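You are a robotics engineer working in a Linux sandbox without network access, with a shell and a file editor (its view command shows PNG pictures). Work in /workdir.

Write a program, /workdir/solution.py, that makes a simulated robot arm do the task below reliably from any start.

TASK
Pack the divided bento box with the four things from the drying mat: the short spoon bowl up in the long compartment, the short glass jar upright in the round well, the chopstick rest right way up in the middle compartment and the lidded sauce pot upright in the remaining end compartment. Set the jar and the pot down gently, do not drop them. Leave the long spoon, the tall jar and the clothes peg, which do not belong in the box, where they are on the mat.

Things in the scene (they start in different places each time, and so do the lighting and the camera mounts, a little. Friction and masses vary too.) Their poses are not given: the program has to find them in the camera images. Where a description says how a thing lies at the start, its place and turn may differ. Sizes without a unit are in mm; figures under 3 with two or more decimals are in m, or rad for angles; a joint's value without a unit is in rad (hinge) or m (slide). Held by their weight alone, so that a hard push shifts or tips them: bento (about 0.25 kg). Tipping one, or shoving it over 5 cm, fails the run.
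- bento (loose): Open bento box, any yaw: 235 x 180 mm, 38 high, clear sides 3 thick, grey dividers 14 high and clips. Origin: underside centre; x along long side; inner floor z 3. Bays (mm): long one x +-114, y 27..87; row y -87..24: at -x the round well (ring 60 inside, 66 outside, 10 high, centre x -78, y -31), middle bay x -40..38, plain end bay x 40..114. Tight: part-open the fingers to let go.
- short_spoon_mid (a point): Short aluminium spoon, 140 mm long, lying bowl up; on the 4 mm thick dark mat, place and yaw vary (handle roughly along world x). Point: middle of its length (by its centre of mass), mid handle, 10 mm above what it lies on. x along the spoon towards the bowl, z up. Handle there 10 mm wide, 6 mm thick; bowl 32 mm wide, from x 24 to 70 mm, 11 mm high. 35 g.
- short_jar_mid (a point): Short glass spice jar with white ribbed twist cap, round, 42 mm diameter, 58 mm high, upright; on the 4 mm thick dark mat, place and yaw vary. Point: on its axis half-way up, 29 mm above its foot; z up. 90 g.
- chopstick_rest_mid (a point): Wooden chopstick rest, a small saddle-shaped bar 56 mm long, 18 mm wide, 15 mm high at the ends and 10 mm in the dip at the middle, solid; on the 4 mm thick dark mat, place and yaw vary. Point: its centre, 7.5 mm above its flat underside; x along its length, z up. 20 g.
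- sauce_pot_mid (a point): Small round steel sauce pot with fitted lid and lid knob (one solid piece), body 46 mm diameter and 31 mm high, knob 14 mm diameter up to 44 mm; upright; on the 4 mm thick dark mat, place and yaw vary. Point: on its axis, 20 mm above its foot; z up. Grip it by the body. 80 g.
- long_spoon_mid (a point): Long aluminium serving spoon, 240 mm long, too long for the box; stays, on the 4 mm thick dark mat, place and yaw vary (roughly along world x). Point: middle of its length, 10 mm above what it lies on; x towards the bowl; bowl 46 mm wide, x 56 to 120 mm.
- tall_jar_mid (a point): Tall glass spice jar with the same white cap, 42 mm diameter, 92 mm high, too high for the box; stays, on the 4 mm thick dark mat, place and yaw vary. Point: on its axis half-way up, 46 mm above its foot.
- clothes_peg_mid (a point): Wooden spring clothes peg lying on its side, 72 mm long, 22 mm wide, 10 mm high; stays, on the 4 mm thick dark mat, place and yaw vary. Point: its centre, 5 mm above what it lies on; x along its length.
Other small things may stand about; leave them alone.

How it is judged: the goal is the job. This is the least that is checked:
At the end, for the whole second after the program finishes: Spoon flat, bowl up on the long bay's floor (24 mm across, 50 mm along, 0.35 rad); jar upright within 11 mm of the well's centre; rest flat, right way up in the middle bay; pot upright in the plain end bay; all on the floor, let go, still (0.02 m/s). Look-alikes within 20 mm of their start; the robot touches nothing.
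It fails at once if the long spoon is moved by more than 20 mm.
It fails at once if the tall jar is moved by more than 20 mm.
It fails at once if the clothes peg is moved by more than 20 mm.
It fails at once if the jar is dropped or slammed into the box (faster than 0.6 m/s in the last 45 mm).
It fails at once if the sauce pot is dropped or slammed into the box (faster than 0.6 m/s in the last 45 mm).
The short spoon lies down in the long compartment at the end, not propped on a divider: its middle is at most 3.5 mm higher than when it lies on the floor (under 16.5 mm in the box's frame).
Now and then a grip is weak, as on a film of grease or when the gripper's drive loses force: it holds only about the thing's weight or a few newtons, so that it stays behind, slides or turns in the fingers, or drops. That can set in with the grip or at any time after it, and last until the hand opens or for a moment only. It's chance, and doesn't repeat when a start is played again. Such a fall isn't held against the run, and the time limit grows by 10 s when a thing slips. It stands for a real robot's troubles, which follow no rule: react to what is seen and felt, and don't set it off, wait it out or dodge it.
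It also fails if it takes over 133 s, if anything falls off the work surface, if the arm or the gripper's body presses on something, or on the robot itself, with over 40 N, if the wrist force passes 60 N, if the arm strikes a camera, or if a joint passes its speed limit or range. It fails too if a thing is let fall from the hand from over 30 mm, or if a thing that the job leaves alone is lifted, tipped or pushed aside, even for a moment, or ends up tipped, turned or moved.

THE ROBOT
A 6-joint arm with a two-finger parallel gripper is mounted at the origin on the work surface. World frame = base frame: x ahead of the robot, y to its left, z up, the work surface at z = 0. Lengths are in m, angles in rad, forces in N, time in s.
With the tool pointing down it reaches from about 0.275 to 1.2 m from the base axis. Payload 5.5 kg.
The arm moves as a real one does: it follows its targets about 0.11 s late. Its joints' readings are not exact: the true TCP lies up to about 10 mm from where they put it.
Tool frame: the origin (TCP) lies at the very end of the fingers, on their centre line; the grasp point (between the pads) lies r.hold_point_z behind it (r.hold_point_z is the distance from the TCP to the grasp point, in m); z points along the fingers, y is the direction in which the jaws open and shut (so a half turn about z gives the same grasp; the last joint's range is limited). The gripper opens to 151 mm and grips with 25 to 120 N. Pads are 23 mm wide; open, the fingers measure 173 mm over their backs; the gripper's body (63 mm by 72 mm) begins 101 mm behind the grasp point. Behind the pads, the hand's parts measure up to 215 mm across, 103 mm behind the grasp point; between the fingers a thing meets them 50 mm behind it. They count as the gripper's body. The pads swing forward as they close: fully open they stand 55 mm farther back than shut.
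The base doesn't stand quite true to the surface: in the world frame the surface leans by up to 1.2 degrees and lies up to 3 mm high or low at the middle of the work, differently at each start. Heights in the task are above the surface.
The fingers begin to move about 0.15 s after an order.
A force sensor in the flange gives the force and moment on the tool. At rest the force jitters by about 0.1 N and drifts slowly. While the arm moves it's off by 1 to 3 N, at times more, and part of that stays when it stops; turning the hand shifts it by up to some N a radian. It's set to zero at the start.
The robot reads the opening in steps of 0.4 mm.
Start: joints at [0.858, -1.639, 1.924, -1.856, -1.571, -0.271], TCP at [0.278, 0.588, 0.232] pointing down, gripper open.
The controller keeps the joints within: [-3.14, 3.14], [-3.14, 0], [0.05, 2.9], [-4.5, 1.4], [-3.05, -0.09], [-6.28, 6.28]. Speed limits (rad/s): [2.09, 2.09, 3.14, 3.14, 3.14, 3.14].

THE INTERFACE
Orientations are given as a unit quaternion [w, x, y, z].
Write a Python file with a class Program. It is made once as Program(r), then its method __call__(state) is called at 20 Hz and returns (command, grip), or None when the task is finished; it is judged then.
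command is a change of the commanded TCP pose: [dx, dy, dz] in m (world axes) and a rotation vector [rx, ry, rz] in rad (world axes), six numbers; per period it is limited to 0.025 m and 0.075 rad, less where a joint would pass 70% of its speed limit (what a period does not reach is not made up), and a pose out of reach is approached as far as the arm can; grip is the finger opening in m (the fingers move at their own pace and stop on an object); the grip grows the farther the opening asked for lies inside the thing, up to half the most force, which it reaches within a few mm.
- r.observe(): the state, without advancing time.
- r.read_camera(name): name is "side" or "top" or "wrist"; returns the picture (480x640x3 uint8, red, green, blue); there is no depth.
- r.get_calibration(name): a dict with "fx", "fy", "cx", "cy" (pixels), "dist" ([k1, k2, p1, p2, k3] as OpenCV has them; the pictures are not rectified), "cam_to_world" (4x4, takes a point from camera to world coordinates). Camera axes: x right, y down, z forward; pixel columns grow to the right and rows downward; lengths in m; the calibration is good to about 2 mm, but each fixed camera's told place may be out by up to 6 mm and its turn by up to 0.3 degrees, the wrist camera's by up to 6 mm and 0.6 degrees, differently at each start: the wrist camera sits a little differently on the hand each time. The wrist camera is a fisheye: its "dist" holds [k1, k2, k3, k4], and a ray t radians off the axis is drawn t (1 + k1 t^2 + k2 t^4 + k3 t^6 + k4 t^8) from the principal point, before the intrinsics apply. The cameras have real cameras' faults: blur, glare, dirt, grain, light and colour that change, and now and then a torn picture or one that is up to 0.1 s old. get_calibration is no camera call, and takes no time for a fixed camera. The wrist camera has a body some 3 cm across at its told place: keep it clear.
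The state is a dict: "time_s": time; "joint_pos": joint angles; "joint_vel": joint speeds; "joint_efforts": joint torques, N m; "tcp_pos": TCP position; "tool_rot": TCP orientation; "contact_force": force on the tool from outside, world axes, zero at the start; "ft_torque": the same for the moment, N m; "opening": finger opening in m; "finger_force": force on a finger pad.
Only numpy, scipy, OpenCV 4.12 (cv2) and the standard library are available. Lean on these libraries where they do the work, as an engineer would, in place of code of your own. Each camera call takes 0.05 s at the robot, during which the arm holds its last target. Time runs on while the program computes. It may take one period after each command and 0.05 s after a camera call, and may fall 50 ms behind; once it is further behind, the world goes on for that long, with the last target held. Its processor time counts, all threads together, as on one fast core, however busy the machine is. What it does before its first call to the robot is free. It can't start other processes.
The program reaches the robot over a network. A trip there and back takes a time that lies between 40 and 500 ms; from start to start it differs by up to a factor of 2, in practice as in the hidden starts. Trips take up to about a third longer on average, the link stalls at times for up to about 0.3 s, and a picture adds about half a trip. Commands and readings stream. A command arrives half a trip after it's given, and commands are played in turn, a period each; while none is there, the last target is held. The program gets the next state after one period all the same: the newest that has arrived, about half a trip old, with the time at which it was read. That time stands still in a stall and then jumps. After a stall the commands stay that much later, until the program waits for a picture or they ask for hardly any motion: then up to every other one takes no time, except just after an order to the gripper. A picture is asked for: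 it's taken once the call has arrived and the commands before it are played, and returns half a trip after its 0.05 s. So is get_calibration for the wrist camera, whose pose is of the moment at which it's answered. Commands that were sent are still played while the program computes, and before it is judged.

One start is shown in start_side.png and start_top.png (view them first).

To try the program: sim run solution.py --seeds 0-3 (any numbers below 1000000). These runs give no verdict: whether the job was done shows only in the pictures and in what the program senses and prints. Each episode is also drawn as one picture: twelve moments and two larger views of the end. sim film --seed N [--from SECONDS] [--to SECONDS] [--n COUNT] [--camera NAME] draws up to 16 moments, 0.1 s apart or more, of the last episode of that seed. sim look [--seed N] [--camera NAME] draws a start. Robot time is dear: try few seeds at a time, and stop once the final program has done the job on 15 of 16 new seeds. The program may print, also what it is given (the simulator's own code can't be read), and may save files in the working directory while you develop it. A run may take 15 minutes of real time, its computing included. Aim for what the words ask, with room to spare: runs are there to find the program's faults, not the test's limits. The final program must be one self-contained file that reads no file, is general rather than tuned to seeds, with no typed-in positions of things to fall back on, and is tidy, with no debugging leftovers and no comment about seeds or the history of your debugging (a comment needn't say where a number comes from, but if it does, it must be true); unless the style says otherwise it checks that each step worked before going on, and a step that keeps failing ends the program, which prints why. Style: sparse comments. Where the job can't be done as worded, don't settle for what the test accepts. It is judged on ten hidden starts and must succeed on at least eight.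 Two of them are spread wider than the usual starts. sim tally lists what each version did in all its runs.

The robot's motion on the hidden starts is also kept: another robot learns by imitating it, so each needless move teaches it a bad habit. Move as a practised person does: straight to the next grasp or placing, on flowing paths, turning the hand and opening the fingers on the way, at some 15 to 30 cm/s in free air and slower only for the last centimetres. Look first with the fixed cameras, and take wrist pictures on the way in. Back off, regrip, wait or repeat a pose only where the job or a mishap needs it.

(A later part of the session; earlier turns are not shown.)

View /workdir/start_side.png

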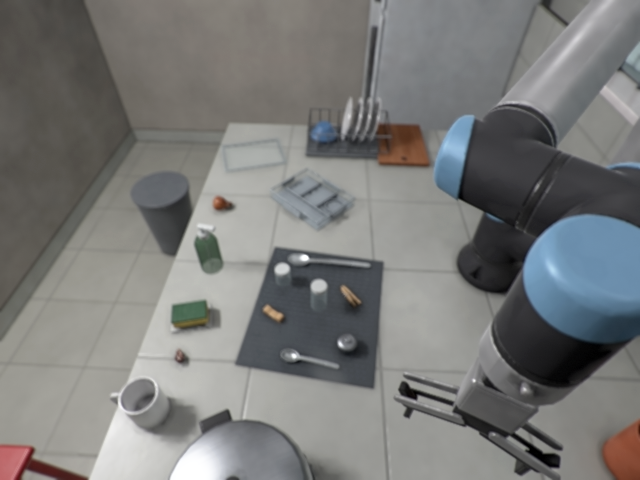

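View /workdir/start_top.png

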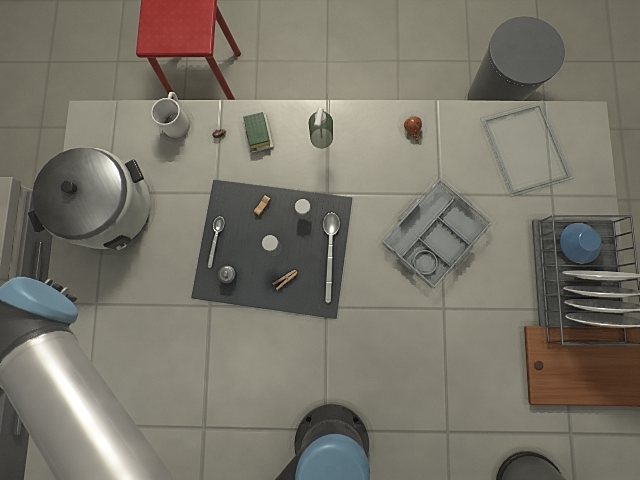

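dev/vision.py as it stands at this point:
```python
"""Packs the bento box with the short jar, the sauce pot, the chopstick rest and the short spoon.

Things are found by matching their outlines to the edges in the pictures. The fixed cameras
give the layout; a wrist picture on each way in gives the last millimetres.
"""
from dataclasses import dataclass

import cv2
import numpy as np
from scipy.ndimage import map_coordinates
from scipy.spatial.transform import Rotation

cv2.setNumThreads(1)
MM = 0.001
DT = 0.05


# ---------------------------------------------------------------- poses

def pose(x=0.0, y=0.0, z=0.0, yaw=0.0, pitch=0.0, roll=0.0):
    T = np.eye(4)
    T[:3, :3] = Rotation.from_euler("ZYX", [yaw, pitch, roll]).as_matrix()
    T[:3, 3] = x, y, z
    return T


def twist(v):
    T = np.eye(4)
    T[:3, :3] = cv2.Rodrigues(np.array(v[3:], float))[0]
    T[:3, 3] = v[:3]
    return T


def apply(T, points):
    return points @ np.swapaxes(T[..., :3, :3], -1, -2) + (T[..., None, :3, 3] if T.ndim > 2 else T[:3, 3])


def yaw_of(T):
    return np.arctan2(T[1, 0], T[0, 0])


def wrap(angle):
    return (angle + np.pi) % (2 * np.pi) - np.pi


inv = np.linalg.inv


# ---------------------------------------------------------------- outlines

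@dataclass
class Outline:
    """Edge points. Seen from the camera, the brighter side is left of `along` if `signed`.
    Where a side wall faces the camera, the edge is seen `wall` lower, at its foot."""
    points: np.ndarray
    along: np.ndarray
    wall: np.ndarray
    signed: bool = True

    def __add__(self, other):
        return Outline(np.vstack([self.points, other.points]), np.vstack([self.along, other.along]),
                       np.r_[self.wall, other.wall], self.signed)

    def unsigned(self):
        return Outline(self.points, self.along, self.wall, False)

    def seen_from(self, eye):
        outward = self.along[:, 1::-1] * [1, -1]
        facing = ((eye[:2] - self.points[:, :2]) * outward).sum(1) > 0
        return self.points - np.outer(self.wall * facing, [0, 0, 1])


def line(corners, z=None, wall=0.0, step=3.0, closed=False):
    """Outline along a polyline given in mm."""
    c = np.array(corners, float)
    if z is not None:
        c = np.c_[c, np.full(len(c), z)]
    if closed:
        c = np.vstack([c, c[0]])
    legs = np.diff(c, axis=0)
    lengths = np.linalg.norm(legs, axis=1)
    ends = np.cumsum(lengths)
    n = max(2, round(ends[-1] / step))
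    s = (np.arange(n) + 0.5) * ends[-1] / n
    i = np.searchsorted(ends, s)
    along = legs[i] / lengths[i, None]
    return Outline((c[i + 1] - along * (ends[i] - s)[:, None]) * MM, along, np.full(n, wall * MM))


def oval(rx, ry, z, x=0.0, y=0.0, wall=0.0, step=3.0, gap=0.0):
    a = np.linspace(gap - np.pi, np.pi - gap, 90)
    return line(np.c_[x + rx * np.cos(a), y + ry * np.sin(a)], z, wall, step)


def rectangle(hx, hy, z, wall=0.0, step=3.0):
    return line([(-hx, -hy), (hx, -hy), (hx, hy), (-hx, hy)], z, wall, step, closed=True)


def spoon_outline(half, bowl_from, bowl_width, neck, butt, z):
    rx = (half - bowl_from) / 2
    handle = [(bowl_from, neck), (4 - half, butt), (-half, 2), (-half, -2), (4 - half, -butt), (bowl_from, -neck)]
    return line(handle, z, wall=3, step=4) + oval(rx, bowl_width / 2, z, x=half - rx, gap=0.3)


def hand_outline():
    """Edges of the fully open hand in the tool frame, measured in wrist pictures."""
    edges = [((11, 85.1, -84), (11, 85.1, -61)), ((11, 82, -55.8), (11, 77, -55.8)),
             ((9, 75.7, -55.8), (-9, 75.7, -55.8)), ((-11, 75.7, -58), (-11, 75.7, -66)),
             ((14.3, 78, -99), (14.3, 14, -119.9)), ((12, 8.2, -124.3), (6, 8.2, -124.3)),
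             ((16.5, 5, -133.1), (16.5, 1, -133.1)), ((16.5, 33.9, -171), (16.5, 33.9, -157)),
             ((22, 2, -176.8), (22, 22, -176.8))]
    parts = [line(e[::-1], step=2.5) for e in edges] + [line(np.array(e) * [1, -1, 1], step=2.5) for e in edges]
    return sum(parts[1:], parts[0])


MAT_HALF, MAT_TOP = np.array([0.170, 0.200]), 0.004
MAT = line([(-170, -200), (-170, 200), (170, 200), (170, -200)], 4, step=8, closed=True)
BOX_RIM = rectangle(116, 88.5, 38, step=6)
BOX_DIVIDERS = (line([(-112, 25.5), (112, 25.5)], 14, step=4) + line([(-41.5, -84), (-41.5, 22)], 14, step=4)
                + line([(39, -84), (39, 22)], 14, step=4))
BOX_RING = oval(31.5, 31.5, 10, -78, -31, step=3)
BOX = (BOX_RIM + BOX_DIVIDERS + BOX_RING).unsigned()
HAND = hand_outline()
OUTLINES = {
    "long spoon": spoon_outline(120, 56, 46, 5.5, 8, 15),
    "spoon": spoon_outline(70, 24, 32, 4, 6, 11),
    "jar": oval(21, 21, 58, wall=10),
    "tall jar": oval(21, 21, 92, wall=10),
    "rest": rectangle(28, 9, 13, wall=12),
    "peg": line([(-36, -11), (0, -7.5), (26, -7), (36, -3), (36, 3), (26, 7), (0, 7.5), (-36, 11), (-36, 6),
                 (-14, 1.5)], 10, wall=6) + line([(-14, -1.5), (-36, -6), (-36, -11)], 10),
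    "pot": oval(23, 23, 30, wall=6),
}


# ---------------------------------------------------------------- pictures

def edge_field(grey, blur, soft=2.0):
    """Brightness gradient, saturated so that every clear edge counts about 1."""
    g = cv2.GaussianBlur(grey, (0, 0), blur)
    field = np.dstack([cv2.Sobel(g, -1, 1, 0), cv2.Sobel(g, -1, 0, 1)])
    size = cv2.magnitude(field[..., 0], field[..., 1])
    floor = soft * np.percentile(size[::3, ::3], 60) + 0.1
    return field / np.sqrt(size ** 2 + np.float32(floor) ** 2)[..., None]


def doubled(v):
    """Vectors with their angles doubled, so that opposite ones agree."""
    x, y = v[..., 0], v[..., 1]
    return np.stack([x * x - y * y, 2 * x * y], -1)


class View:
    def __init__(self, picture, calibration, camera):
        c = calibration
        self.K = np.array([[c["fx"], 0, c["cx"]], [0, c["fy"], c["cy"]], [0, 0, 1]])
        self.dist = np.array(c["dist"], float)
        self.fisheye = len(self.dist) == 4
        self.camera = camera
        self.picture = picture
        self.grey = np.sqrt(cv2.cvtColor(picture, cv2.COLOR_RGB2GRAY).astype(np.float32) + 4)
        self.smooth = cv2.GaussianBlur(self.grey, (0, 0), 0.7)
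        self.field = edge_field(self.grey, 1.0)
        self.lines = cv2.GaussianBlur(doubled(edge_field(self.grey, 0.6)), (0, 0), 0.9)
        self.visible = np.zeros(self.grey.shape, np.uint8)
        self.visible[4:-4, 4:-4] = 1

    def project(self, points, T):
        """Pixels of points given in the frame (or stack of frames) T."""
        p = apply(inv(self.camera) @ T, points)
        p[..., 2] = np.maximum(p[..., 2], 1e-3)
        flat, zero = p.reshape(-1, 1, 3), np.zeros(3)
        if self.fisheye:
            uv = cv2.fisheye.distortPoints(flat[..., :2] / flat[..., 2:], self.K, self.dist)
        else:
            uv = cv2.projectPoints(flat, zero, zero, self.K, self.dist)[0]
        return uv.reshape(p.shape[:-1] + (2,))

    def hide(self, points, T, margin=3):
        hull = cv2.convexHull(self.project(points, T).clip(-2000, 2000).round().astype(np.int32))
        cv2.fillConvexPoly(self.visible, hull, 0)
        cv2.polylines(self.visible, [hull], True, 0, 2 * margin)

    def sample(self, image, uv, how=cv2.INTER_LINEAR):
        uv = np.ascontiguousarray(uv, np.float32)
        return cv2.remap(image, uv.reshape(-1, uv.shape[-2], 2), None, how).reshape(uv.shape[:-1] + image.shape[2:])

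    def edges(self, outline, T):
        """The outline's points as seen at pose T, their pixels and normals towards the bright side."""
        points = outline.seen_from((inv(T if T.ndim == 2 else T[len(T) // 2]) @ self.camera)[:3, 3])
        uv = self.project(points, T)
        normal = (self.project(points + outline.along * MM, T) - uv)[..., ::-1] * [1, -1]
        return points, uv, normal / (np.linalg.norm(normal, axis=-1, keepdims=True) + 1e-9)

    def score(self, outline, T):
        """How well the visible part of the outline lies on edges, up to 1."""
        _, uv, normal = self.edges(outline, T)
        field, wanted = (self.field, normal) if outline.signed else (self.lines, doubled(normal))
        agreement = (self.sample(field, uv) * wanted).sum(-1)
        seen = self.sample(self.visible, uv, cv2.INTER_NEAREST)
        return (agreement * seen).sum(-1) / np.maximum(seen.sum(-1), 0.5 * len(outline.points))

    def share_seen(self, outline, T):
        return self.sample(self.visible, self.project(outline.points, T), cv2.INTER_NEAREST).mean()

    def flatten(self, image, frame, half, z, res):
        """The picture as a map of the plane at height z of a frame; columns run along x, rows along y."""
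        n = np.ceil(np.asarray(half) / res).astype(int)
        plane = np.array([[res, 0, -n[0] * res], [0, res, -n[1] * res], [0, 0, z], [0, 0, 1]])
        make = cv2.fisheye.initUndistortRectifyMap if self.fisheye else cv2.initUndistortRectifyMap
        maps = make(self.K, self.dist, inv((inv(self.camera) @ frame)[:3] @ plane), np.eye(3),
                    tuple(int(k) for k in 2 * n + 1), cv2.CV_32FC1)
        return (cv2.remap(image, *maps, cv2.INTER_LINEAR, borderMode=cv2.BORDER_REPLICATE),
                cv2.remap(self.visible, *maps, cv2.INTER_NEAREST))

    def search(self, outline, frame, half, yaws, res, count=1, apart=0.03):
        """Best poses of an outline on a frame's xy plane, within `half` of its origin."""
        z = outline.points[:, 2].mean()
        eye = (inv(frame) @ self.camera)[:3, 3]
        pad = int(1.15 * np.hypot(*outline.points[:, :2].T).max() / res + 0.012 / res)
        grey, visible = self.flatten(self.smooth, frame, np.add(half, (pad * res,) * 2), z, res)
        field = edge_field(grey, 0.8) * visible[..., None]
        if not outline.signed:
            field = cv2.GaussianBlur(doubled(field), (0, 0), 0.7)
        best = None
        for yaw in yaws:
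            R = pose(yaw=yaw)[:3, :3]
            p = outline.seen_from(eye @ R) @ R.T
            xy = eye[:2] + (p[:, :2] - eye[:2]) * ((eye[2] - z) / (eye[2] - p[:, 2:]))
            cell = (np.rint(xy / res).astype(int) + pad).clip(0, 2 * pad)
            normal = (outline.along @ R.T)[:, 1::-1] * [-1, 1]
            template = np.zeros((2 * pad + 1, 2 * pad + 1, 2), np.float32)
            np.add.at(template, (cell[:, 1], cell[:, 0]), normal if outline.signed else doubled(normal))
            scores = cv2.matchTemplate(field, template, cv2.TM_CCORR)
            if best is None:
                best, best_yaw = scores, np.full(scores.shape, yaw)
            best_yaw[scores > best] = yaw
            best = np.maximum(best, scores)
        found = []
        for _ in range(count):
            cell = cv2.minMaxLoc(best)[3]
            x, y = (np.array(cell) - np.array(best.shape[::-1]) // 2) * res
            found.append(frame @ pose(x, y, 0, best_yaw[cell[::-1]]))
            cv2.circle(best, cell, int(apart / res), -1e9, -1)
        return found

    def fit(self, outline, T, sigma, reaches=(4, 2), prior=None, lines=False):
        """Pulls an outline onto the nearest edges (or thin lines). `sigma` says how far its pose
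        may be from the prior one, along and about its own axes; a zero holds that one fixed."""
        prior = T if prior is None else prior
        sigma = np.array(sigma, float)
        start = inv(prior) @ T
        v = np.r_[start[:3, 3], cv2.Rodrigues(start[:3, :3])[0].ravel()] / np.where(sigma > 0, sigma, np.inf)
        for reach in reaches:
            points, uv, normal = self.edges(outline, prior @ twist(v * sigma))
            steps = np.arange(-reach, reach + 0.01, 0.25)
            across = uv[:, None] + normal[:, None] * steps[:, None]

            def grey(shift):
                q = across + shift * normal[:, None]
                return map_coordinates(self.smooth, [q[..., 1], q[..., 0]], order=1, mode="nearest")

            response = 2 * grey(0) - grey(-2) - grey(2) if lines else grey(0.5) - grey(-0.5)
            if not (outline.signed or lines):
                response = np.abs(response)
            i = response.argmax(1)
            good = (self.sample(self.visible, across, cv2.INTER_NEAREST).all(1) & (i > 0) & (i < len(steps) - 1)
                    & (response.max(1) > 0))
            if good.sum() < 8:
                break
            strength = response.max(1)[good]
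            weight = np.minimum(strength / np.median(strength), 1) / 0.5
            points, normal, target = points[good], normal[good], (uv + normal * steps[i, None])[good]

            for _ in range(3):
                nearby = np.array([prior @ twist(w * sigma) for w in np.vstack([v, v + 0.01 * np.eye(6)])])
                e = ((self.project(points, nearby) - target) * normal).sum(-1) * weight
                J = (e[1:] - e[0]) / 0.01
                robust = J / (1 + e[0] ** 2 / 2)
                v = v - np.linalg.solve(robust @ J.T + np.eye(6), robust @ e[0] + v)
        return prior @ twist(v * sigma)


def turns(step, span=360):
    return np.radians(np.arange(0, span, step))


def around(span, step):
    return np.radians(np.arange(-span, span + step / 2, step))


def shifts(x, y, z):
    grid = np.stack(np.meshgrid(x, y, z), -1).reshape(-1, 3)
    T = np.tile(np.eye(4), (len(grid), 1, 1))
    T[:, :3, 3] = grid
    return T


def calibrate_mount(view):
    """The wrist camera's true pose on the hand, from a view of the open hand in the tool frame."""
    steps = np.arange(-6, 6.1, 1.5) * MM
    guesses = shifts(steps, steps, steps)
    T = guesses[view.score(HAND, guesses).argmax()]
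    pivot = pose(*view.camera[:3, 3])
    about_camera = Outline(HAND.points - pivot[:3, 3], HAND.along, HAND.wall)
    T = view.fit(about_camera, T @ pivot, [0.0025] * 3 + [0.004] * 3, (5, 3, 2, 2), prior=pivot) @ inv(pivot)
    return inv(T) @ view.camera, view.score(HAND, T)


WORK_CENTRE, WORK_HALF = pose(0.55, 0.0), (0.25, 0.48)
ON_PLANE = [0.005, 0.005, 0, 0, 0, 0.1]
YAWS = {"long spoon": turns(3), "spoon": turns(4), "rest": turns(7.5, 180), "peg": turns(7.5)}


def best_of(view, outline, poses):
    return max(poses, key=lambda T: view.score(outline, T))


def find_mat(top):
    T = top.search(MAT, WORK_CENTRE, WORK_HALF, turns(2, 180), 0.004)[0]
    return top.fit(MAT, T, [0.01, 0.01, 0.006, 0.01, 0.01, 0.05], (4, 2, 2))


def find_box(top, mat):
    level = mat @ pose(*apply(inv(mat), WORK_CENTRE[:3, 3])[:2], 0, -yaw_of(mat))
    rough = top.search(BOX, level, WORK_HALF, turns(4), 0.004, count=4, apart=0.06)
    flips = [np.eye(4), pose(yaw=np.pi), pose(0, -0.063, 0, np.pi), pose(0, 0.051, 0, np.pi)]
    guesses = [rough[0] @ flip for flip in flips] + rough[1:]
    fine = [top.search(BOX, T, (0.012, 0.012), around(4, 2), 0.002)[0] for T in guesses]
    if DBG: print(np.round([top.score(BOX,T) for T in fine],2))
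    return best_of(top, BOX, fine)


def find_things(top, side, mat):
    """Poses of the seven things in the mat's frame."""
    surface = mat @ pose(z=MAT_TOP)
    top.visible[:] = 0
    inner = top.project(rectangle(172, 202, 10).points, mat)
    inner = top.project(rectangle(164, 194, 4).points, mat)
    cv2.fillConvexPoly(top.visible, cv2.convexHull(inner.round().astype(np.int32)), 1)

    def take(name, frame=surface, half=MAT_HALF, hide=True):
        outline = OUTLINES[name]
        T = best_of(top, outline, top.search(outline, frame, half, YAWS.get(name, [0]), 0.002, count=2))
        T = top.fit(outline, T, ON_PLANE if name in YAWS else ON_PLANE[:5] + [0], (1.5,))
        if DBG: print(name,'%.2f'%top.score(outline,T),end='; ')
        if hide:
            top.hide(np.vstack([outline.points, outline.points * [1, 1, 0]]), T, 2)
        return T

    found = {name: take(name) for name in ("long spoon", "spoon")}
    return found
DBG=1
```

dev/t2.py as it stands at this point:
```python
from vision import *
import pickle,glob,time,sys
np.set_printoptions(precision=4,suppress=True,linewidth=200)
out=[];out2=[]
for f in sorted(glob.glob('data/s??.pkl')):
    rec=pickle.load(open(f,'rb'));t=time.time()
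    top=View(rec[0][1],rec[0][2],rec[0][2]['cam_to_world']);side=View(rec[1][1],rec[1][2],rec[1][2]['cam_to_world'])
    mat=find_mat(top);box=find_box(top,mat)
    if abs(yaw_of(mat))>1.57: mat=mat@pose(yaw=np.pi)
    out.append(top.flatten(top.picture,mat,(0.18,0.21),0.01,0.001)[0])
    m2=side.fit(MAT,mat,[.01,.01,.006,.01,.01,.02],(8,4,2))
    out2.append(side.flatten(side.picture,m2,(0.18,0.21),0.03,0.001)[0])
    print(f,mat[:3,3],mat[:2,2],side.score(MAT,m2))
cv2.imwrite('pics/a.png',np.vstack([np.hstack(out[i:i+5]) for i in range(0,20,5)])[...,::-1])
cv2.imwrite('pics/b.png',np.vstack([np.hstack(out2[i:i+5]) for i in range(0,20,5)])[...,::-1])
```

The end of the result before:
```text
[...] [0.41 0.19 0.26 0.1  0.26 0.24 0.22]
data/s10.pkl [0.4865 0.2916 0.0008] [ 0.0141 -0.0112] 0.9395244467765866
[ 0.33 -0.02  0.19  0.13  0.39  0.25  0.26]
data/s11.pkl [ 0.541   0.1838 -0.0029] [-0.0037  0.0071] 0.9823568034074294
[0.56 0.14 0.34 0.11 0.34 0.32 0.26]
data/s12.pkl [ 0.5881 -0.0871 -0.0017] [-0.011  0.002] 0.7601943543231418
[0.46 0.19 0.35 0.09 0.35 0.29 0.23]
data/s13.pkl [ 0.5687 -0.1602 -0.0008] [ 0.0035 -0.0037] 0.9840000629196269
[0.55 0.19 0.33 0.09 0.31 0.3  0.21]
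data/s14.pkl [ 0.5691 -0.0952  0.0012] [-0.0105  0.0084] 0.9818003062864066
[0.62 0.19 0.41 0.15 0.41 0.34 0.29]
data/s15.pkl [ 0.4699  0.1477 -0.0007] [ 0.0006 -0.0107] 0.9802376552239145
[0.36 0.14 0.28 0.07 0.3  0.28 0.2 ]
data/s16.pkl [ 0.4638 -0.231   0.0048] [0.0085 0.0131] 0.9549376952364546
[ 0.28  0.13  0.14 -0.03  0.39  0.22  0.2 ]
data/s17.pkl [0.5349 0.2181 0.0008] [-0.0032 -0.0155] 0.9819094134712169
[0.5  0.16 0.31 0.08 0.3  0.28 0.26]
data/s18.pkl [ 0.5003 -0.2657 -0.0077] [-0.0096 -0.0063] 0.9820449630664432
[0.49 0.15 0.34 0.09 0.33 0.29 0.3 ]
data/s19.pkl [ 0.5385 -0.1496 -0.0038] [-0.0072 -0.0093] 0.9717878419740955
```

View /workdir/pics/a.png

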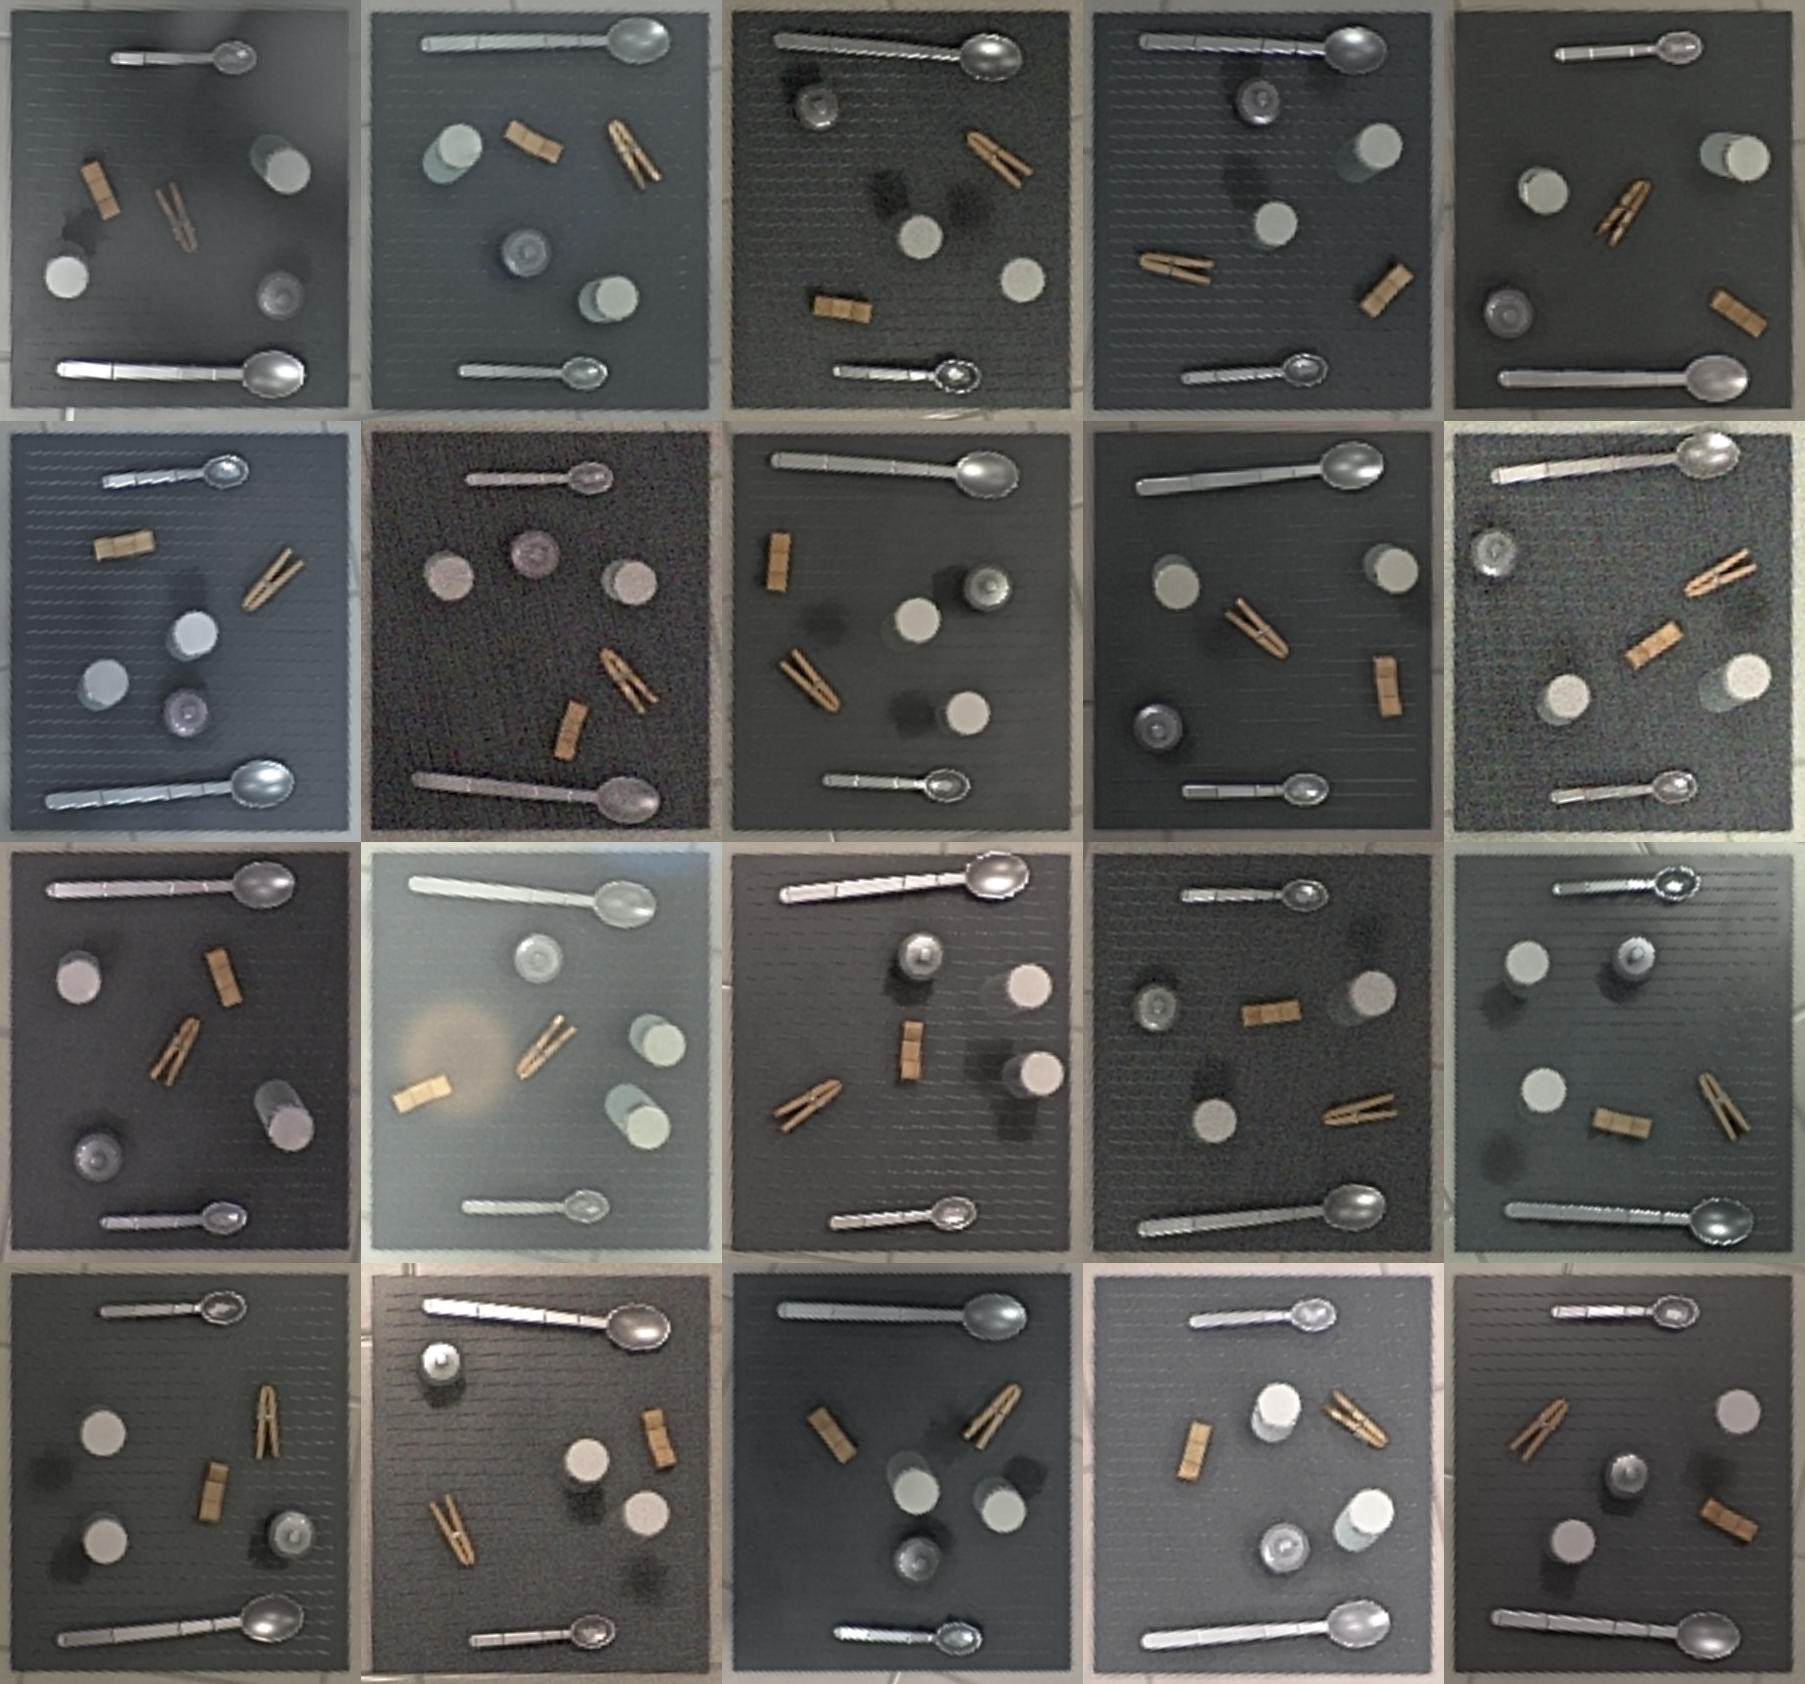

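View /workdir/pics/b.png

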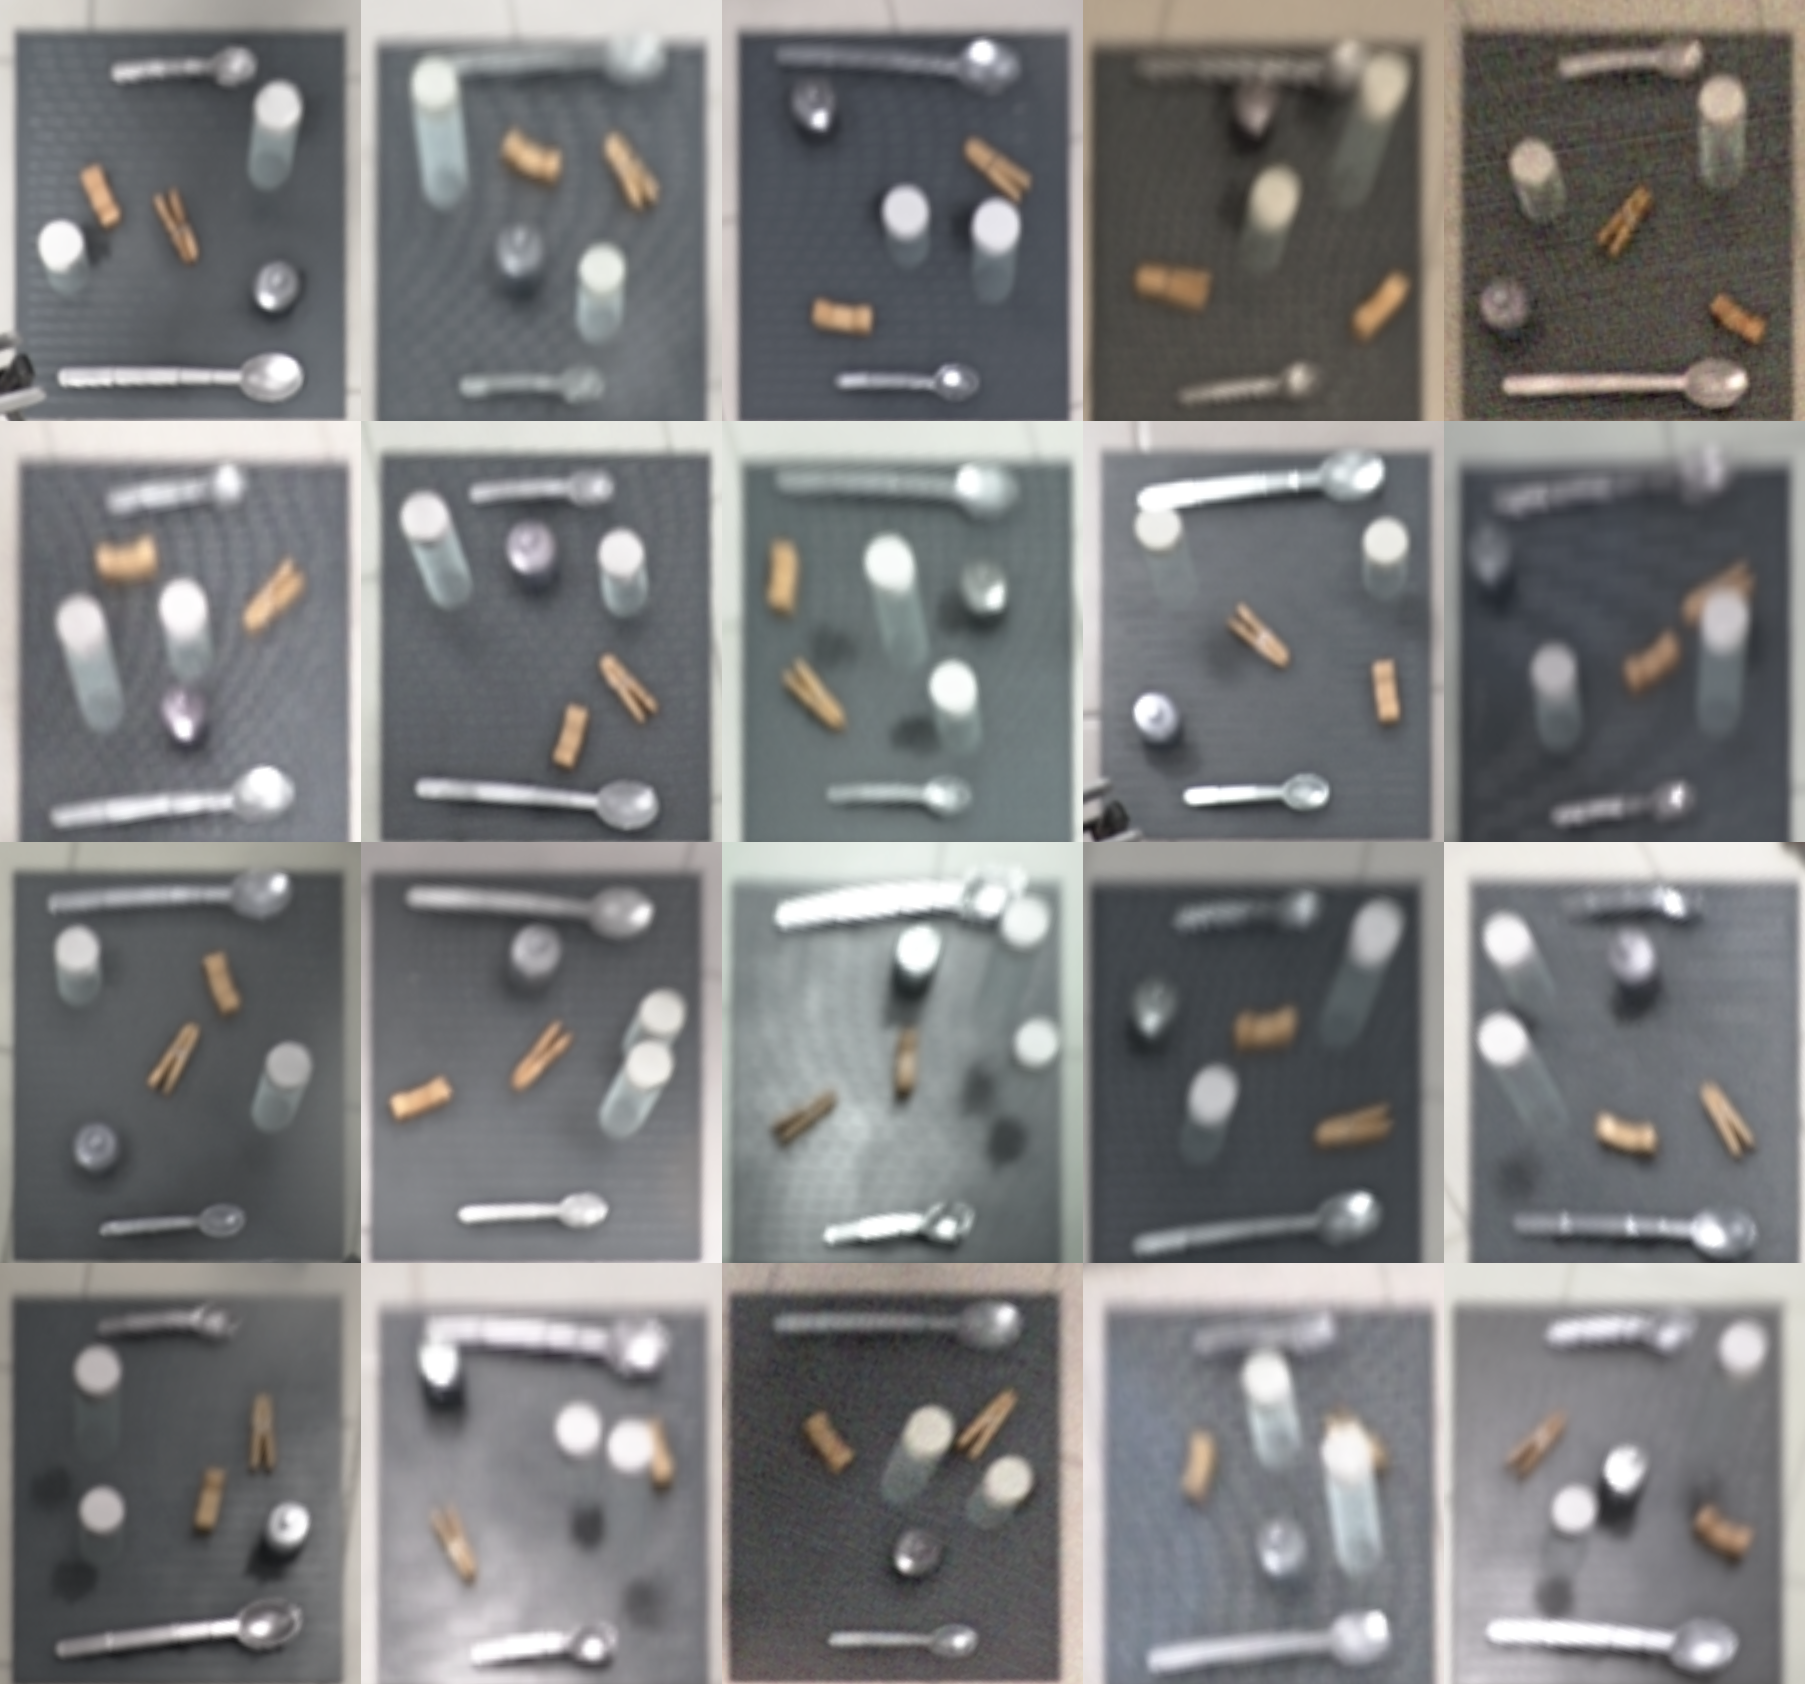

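```bash
cd /workdir; python3 - <<'E'
s=open('dev/vision.py').read()
s=s.replace('''        best = None
        for yaw in yaws:''','''        rows, columns = np.array(grey.shape) - 2 * pad
        template = np.zeros([cv2.getOptimalDFTSize(n) for n in grey.shape] + [2], np.float32)
        template[:grey.shape[0], :grey.shape[1]] = field
        spectrum = cv2.dft(template)
        best, best_yaw = np.full((rows, columns), -1e9, np.float32), np.zeros((rows, columns))
        for yaw in yaws:''')
s=s.replace("            template = np.zeros((2 * pad + 1, 2 * pad + 1, 2), np.float32)\n","            template[:] = 0\n")
s=s.replace('''            scores = cv2.matchTemplate(field, template, cv2.TM_CCORR)
            if best is None:
                best, best_yaw = scores, np.full(scores.shape, yaw)
''','''            product = cv2.mulSpectrums(spectrum, cv2.dft(template, nonzeroRows=2 * pad + 1), 0, conjB=True)
            scores = cv2.idft(product, flags=cv2.DFT_SCALE)[:rows, :columns, 0]
''')
s=s.replace("turns(2, 180), 0.004)[0]","turns(3, 180), 0.005)[0]").replace("0.05], (4, 2, 2))","0.05], (5, 3, 2))")
s=s.replace('"pot": oval(23, 23, 30, wall=6),','"pot": oval(23, 23, 29, wall=4) + oval(17.5, 17.5, 33, step=6) + oval(7, 7, 43, step=4),')
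a=s.index("    rough = top.search(BOX")
s=s[:a]+'''    rough = top.search(BOX, level, WORK_HALF, turns(3), 0.003, count=6, apart=0.02)
    fine = [top.search(BOX, T, (0.008, 0.008), around(3, 1.5), 0.002)[0] for T in rough]
    if DBG: print(np.round([top.score(BOX,T) for T in fine],2))
    return best_of(top, BOX, fine)


def snap(view, name, T, reaches=(1.5,)):
    return view.fit(OUTLINES[name], T, [0.005, 0.005, 0, 0, 0, 0.1 if name in YAWS else 0], reaches)


def at_height(view, T, height, new_height):
    """Where a thing would stand if its top, seen at one height, were really at another."""
    eye = (inv(T) @ view.camera)[:3, 3]
    return T @ pose(*(eye[:2] * (new_height - height) / (eye[2] - height)))


def find_things(top, side, mat):
    """Poses of the seven things in the mat's frame, and the weakest of their scores."""
    surface = mat @ pose(z=MAT_TOP)
    top.visible[:] = 0
    inside = top.project(rectangle(165, 195, 4).points, mat).round().astype(np.int32)
    cv2.fillConvexPoly(top.visible, cv2.convexHull(inside), 1)
    found, scores = {}, []

    def candidates(name, count):
        poses = top.search(OUTLINES[name], surface, MAT_HALF, YAWS.get(name, [0]), 0.002, count)
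        return [snap(top, name, T) for T in poses]

    def keep(name, T):
        found[name] = T
        scores.append(top.score(OUTLINES[name], T))
        if DBG: print(name,'%.2f'%scores[-1],end='; ')
        points = OUTLINES[name].points
        top.hide(np.vstack([points, points * [1, 1, 0]]), T, 2)

    def whiteness(T):
        cap = np.vstack([oval(r, r, 58).points for r in (6, 12, 17)])
        around_it = top.sample(top.smooth, top.project(oval(30, 30, 58).points, T))
        lead = np.percentile(top.sample(top.smooth, top.project(cap, T)), 15) - np.median(around_it)
        return lead * max(top.score(OUTLINES["jar"], T), 0)

    for name in ("long spoon", "spoon"):
        keep(name, best_of(top, OUTLINES[name], candidates(name, 2)))

    caps = sorted(candidates("jar", 4), key=whiteness)[-2:]
    if DBG: print('white',np.round(sorted(map(whiteness,candidates('jar',4))),1),end=' ')
    to_side = side.fit(MAT, mat, [0.01, 0.01, 0.006, 0.01, 0.01, 0.02], (8, 4, 2)) @ inv(mat)
    wiggle = shifts([-0.003, 0, 0.003], [-0.004, 0, 0.004], [0])
    readings = [{"jar": a, "tall jar": at_height(top, b, 0.058, 0.092)} for a, b in (caps, caps[::-1])]
    f=lambda r: sum(side.score(OUTLINES[n], to_side @ T @ wiggle).max() for n, T in r.items())
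    if DBG: print('jars',np.round(sorted(map(f,readings)),2),end=' ')
    for name, T in max(readings, key=f).items():
        keep(name, T)

    rests, pegs = ([(top.score(OUTLINES[n], T), T) for T in candidates(n, 3)] for n in ("rest", "peg"))
    pairs = [(a + b, R, P) for a, R in rests for b, P in pegs if np.linalg.norm(R[:3, 3] - P[:3, 3]) > 0.025]
    if DBG: print('wood',np.round(sorted(p[0] for p in pairs)[-3:],2),end=' ')
    _, rest, peg = max(pairs, key=lambda pair: pair[0])
    keep("rest", rest)
    keep("peg", peg)
    if DBG: print('pot',np.round([top.score(OUTLINES['pot'],T) for T in candidates('pot',2)],2),end=' ')
    keep("pot", best_of(top, OUTLINES["pot"], candidates("pot", 2)))
    return {name: inv(mat) @ T for name, T in found.items()}, min(scores)
DBG=1
'''
open('dev/vision.py','w').write(s)
E
cat > dev/t2.py <<'E'
from vision import *
import pickle,glob,time,sys
np.set_printoptions(precision=4,suppress=True,linewidth=200)
out=[]
for f in sorted(glob.glob('data/s??.pkl')):
    rec=pickle.load(open(f,'rb'));t=time.time()
    top=View(rec[0][1],rec[0][2],rec[0][2]['cam_to_world']);side=View(rec[1][1],rec[1][2],rec[1][2]['cam_to_world'])
    mat=find_mat(top);box=find_box(top,mat);t1=time.time()
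    if abs(yaw_of(mat))>1.57: mat=mat@pose(yaw=np.pi)
    th,w=find_things(top,side,mat)
    print(f[5:8],round(t1-t,2),round(time.time()-t1,2))
    c=top.project(np.zeros((1,3)),mat)[0].astype(int)-90
    im=cv2.resize(top.picture[c[1]:c[1]+180,c[0]:c[0]+180],None,fx=2,fy=2,interpolation=cv2.INTER_CUBIC)
    for n,T in th.items():
        for u in top.edges(OUTLINES[n],mat@T)[1]: cv2.circle(im,tuple(np.rint((u-c+.5)*2-.5).astype(int).tolist()),0,(255,0,0) if n in('jar','pot','rest','spoon') else (0,255,0),-1)
    out.append(im)
cv2.imwrite('pics/a.png',np.vstack([np.hstack(out[i:i+5]) for i in range(0,20,5)])[...,::-1])
E
python3 dev/t2.py
```

View /workdir/pics/a.png

```text
[0.44 0.43 0.31 0.39 0.24 0.27]
long spoon 0.98; spoon 0.98; white [0.  1.  3.3 3.8] jars [0.62 1.96] jar 0.99; tall jar 0.99; wood [1.4  1.47 1.81] rest 0.96; peg 0.85; pot [0.85 0.29] pot 0.85; s00 0.43 0.49
[0.48 0.47 0.45 0.3  0.25 0.21]
long spoon 0.96; spoon 0.97; white [-0.1  2.1  3.3  3.6] jars [0.62 1.85] jar 0.96; tall jar 0.90; wood [1.4  1.52 1.88] rest 0.95; peg 0.92; pot [0.87 0.32] pot 0.87; s01 0.4 0.47
[0.38 0.27 0.3  0.34 0.21 0.19]
long spoon 0.96; spoon 0.85; white [-0.   1.2  4.4  4.5] jars [0.4  1.98] jar 0.99; tall jar 0.98; wood [1.45 1.54 1.88] rest 0.96; peg 0.92; pot [0.79 0.31] pot 0.79; s02 0.39 0.46
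[0.57 0.48 0.37 0.31 0.3  0.45]
long spoon 0.97; spoon 0.96; white [-0.   1.7  4.4  4.6] jars [0.62 1.93] jar 0.99; tall jar 0.99; wood [1.54 1.55 1.88] rest 0.96; peg 0.92; pot [0.81 0.32] pot 0.81; s03 0.39 0.53
[0.49 0.42 0.32 0.3  0.3  0.24]
long spoon 0.98; spoon 0.98; white [2.  2.1 4.5 4.6] jars [0.28 1.89] jar 0.98; tall jar 0.93; wood [1.32 1.38 1.83] rest 0.96; peg 0.87; pot [0.88 0.29] pot 0.88; s04 0.47 0.47
[0.48 0.45 0.33 0.3  0.28 0.25]
long spoon 0.97; spoon 0.97; white [-0.2  2.   4.1  5. ] jars [0.44 1.95] jar 0.99; tall jar 0.98; wood [1.51 1.57 1.88] rest 0.96; peg 0.92; pot [0.86 0.32] pot 0.86; s05 0.4 0.48
[0.29 0.19 0.23 0.16 0.16 0.17]
long spoon 0.97; spoon 0.97; white [-0.2  2.7  4.1  4.4] jars [0.33 1.82] jar 0.90; tall jar 0.98; wood [1.41 1.5  1.87] rest 0.95; peg 0.92; pot [0.85 0.3 ] pot 0.85; s06 0.44 0.49
[0.63 0.56 0.41 0.41 0.52 0.27]
long spoon 0.97; spoon 0.97; white [-0.1  1.7  4.5  4.8] jars [0.5  1.97] jar 0.99; tall jar 0.99; wood [1.41 1.56 1.91] rest 0.96; peg 0.95; pot [0.84 0.25] pot 0.84; s07 0.41 0.47
[0.45 0.44 0.43 0.28 0.35 0.26]
long spoon 0.97; spoon 0.98; white [0.1 2.3 4.3 4.5] jars [0.14 1.65] jar 0.99; tall jar 0.99; wood [1.43 1.45 1.9 ] rest 0.97; peg 0.93; pot [0.85 0.3 ] pot 0.85; s08 0.41 0.48
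[0.42 0.37 0.37 0.21 0.23 0.2 ]
long spoon 0.96; spoon 0.96; white [0.6 2.6 4.8 5. ] jars [0.29 1.94] jar 0.98; tall jar 0.98; wood [1.4  1.43 1.88] rest 0.95; peg 0.92; pot [0.74 0.35] pot 0.74; s09 0.43 0.5
[0.42 0.34 0.26 0.25 0.27 0.25]
long spoon 0.98; spoon 0.98; white [1.  1.6 4.4 4.6] jars [0.48 1.95] jar 0.99; tall jar 0.94; wood [1.44 1.53 1.89] rest 0.96; peg 0.93; pot [0.79 0.32] pot 0.79; s10 0.39 0.47
[0.34 0.38 0.39 0.26 0.27 0.27]
long spoon 0.98; spoon 0.97; white [1.3 2.1 2.8 3.2] jars [0.3  1.76] jar 0.87; tall jar 0.88; wood [1.36 1.45 1.87] rest 0.95; peg 0.92; pot [0.73 0.47] pot 0.73; s11 0.5 0.62
[0.56 0.32 0.34 0.45 0.38 0.27]
long spoon 0.95; spoon 0.98; white [-0.   1.7  4.5  4.9] jars [-0.09  1.83] jar 0.98; tall jar 0.99; wood [1.46 1.48 1.87] rest 0.94; peg 0.93; pot [0.86 0.42] pot 0.86; s12 0.43 0.49
[0.46 0.45 0.35 0.3  0.37 0.25]
long spoon 0.97; spoon 0.97; white [-0.1  2.4  4.2  4.5] jars [0.23 1.97] jar 0.99; tall jar 0.99; wood [1.41 1.52 1.87] rest 0.96; peg 0.92; pot [0.82 0.22] pot 0.82; s13 0.4 0.49
[0.56 0.51 0.51 0.32 0.47 0.3 ]
long spoon 0.94; spoon 0.66; white [-0.6 -0.1  3.9  4.6] jars [0.   1.97] jar 0.99; tall jar 0.99; wood [1.53 1.66 1.86] rest 0.95; peg 0.90; pot [0.22 0.27] pot 0.27; s14 0.47 0.47
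[0.62 0.54 0.41 0.52 0.35 0.34]
long spoon 0.94; spoon 0.93; white [-0.1  2.4  4.3  4.4] jars [0.34 1.98] jar 0.99; tall jar 0.99; wood [1.38 1.51 1.86] rest 0.94; peg 0.92; pot [0.84 0.37] pot 0.84; s15 0.38 0.46
[0.39 0.3  0.28 0.36 0.29 0.24]
long spoon 0.96; spoon 0.95; white [-0.1  0.1  4.6  4.8] jars [0.45 1.87] jar 0.99; tall jar 0.99; wood [1.49 1.58 1.88] rest 0.94; peg 0.93; pot [0.65 0.28] pot 0.65; s16 0.38 0.46
[0.27 0.4  0.25 0.39 0.22 0.19]
long spoon 0.98; spoon 0.98; white [-0.1  0.8  4.5  4.7] jars [0.57 1.96] jar 0.99; tall jar 0.99; wood [1.4  1.42 1.91] rest 0.97; peg 0.95; pot [0.84 0.24] pot 0.84; s17 0.38 0.45
[0.5  0.44 0.31 0.28 0.26 0.26]
long spoon 0.98; spoon 0.98; white [-0.1  3.3  4.4  4.6] jars [0.59 1.87] jar 0.90; tall jar 0.91; wood [1.38 1.41 1.84] rest 0.95; peg 0.89; pot [0.88 0.3 ] pot 0.88; s18 0.38 0.45
[0.51 0.49 0.33 0.31 0.46 0.3 ]
long spoon 0.97; spoon 0.97; white [-0.1  0.7  4.   4.3] jars [0.3 1.9] jar 1.00; tall jar 0.99; wood [1.4  1.45 1.85] rest 0.94; peg 0.91; pot [0.81 0.32] pot 0.81; s19 0.38 0.45
```

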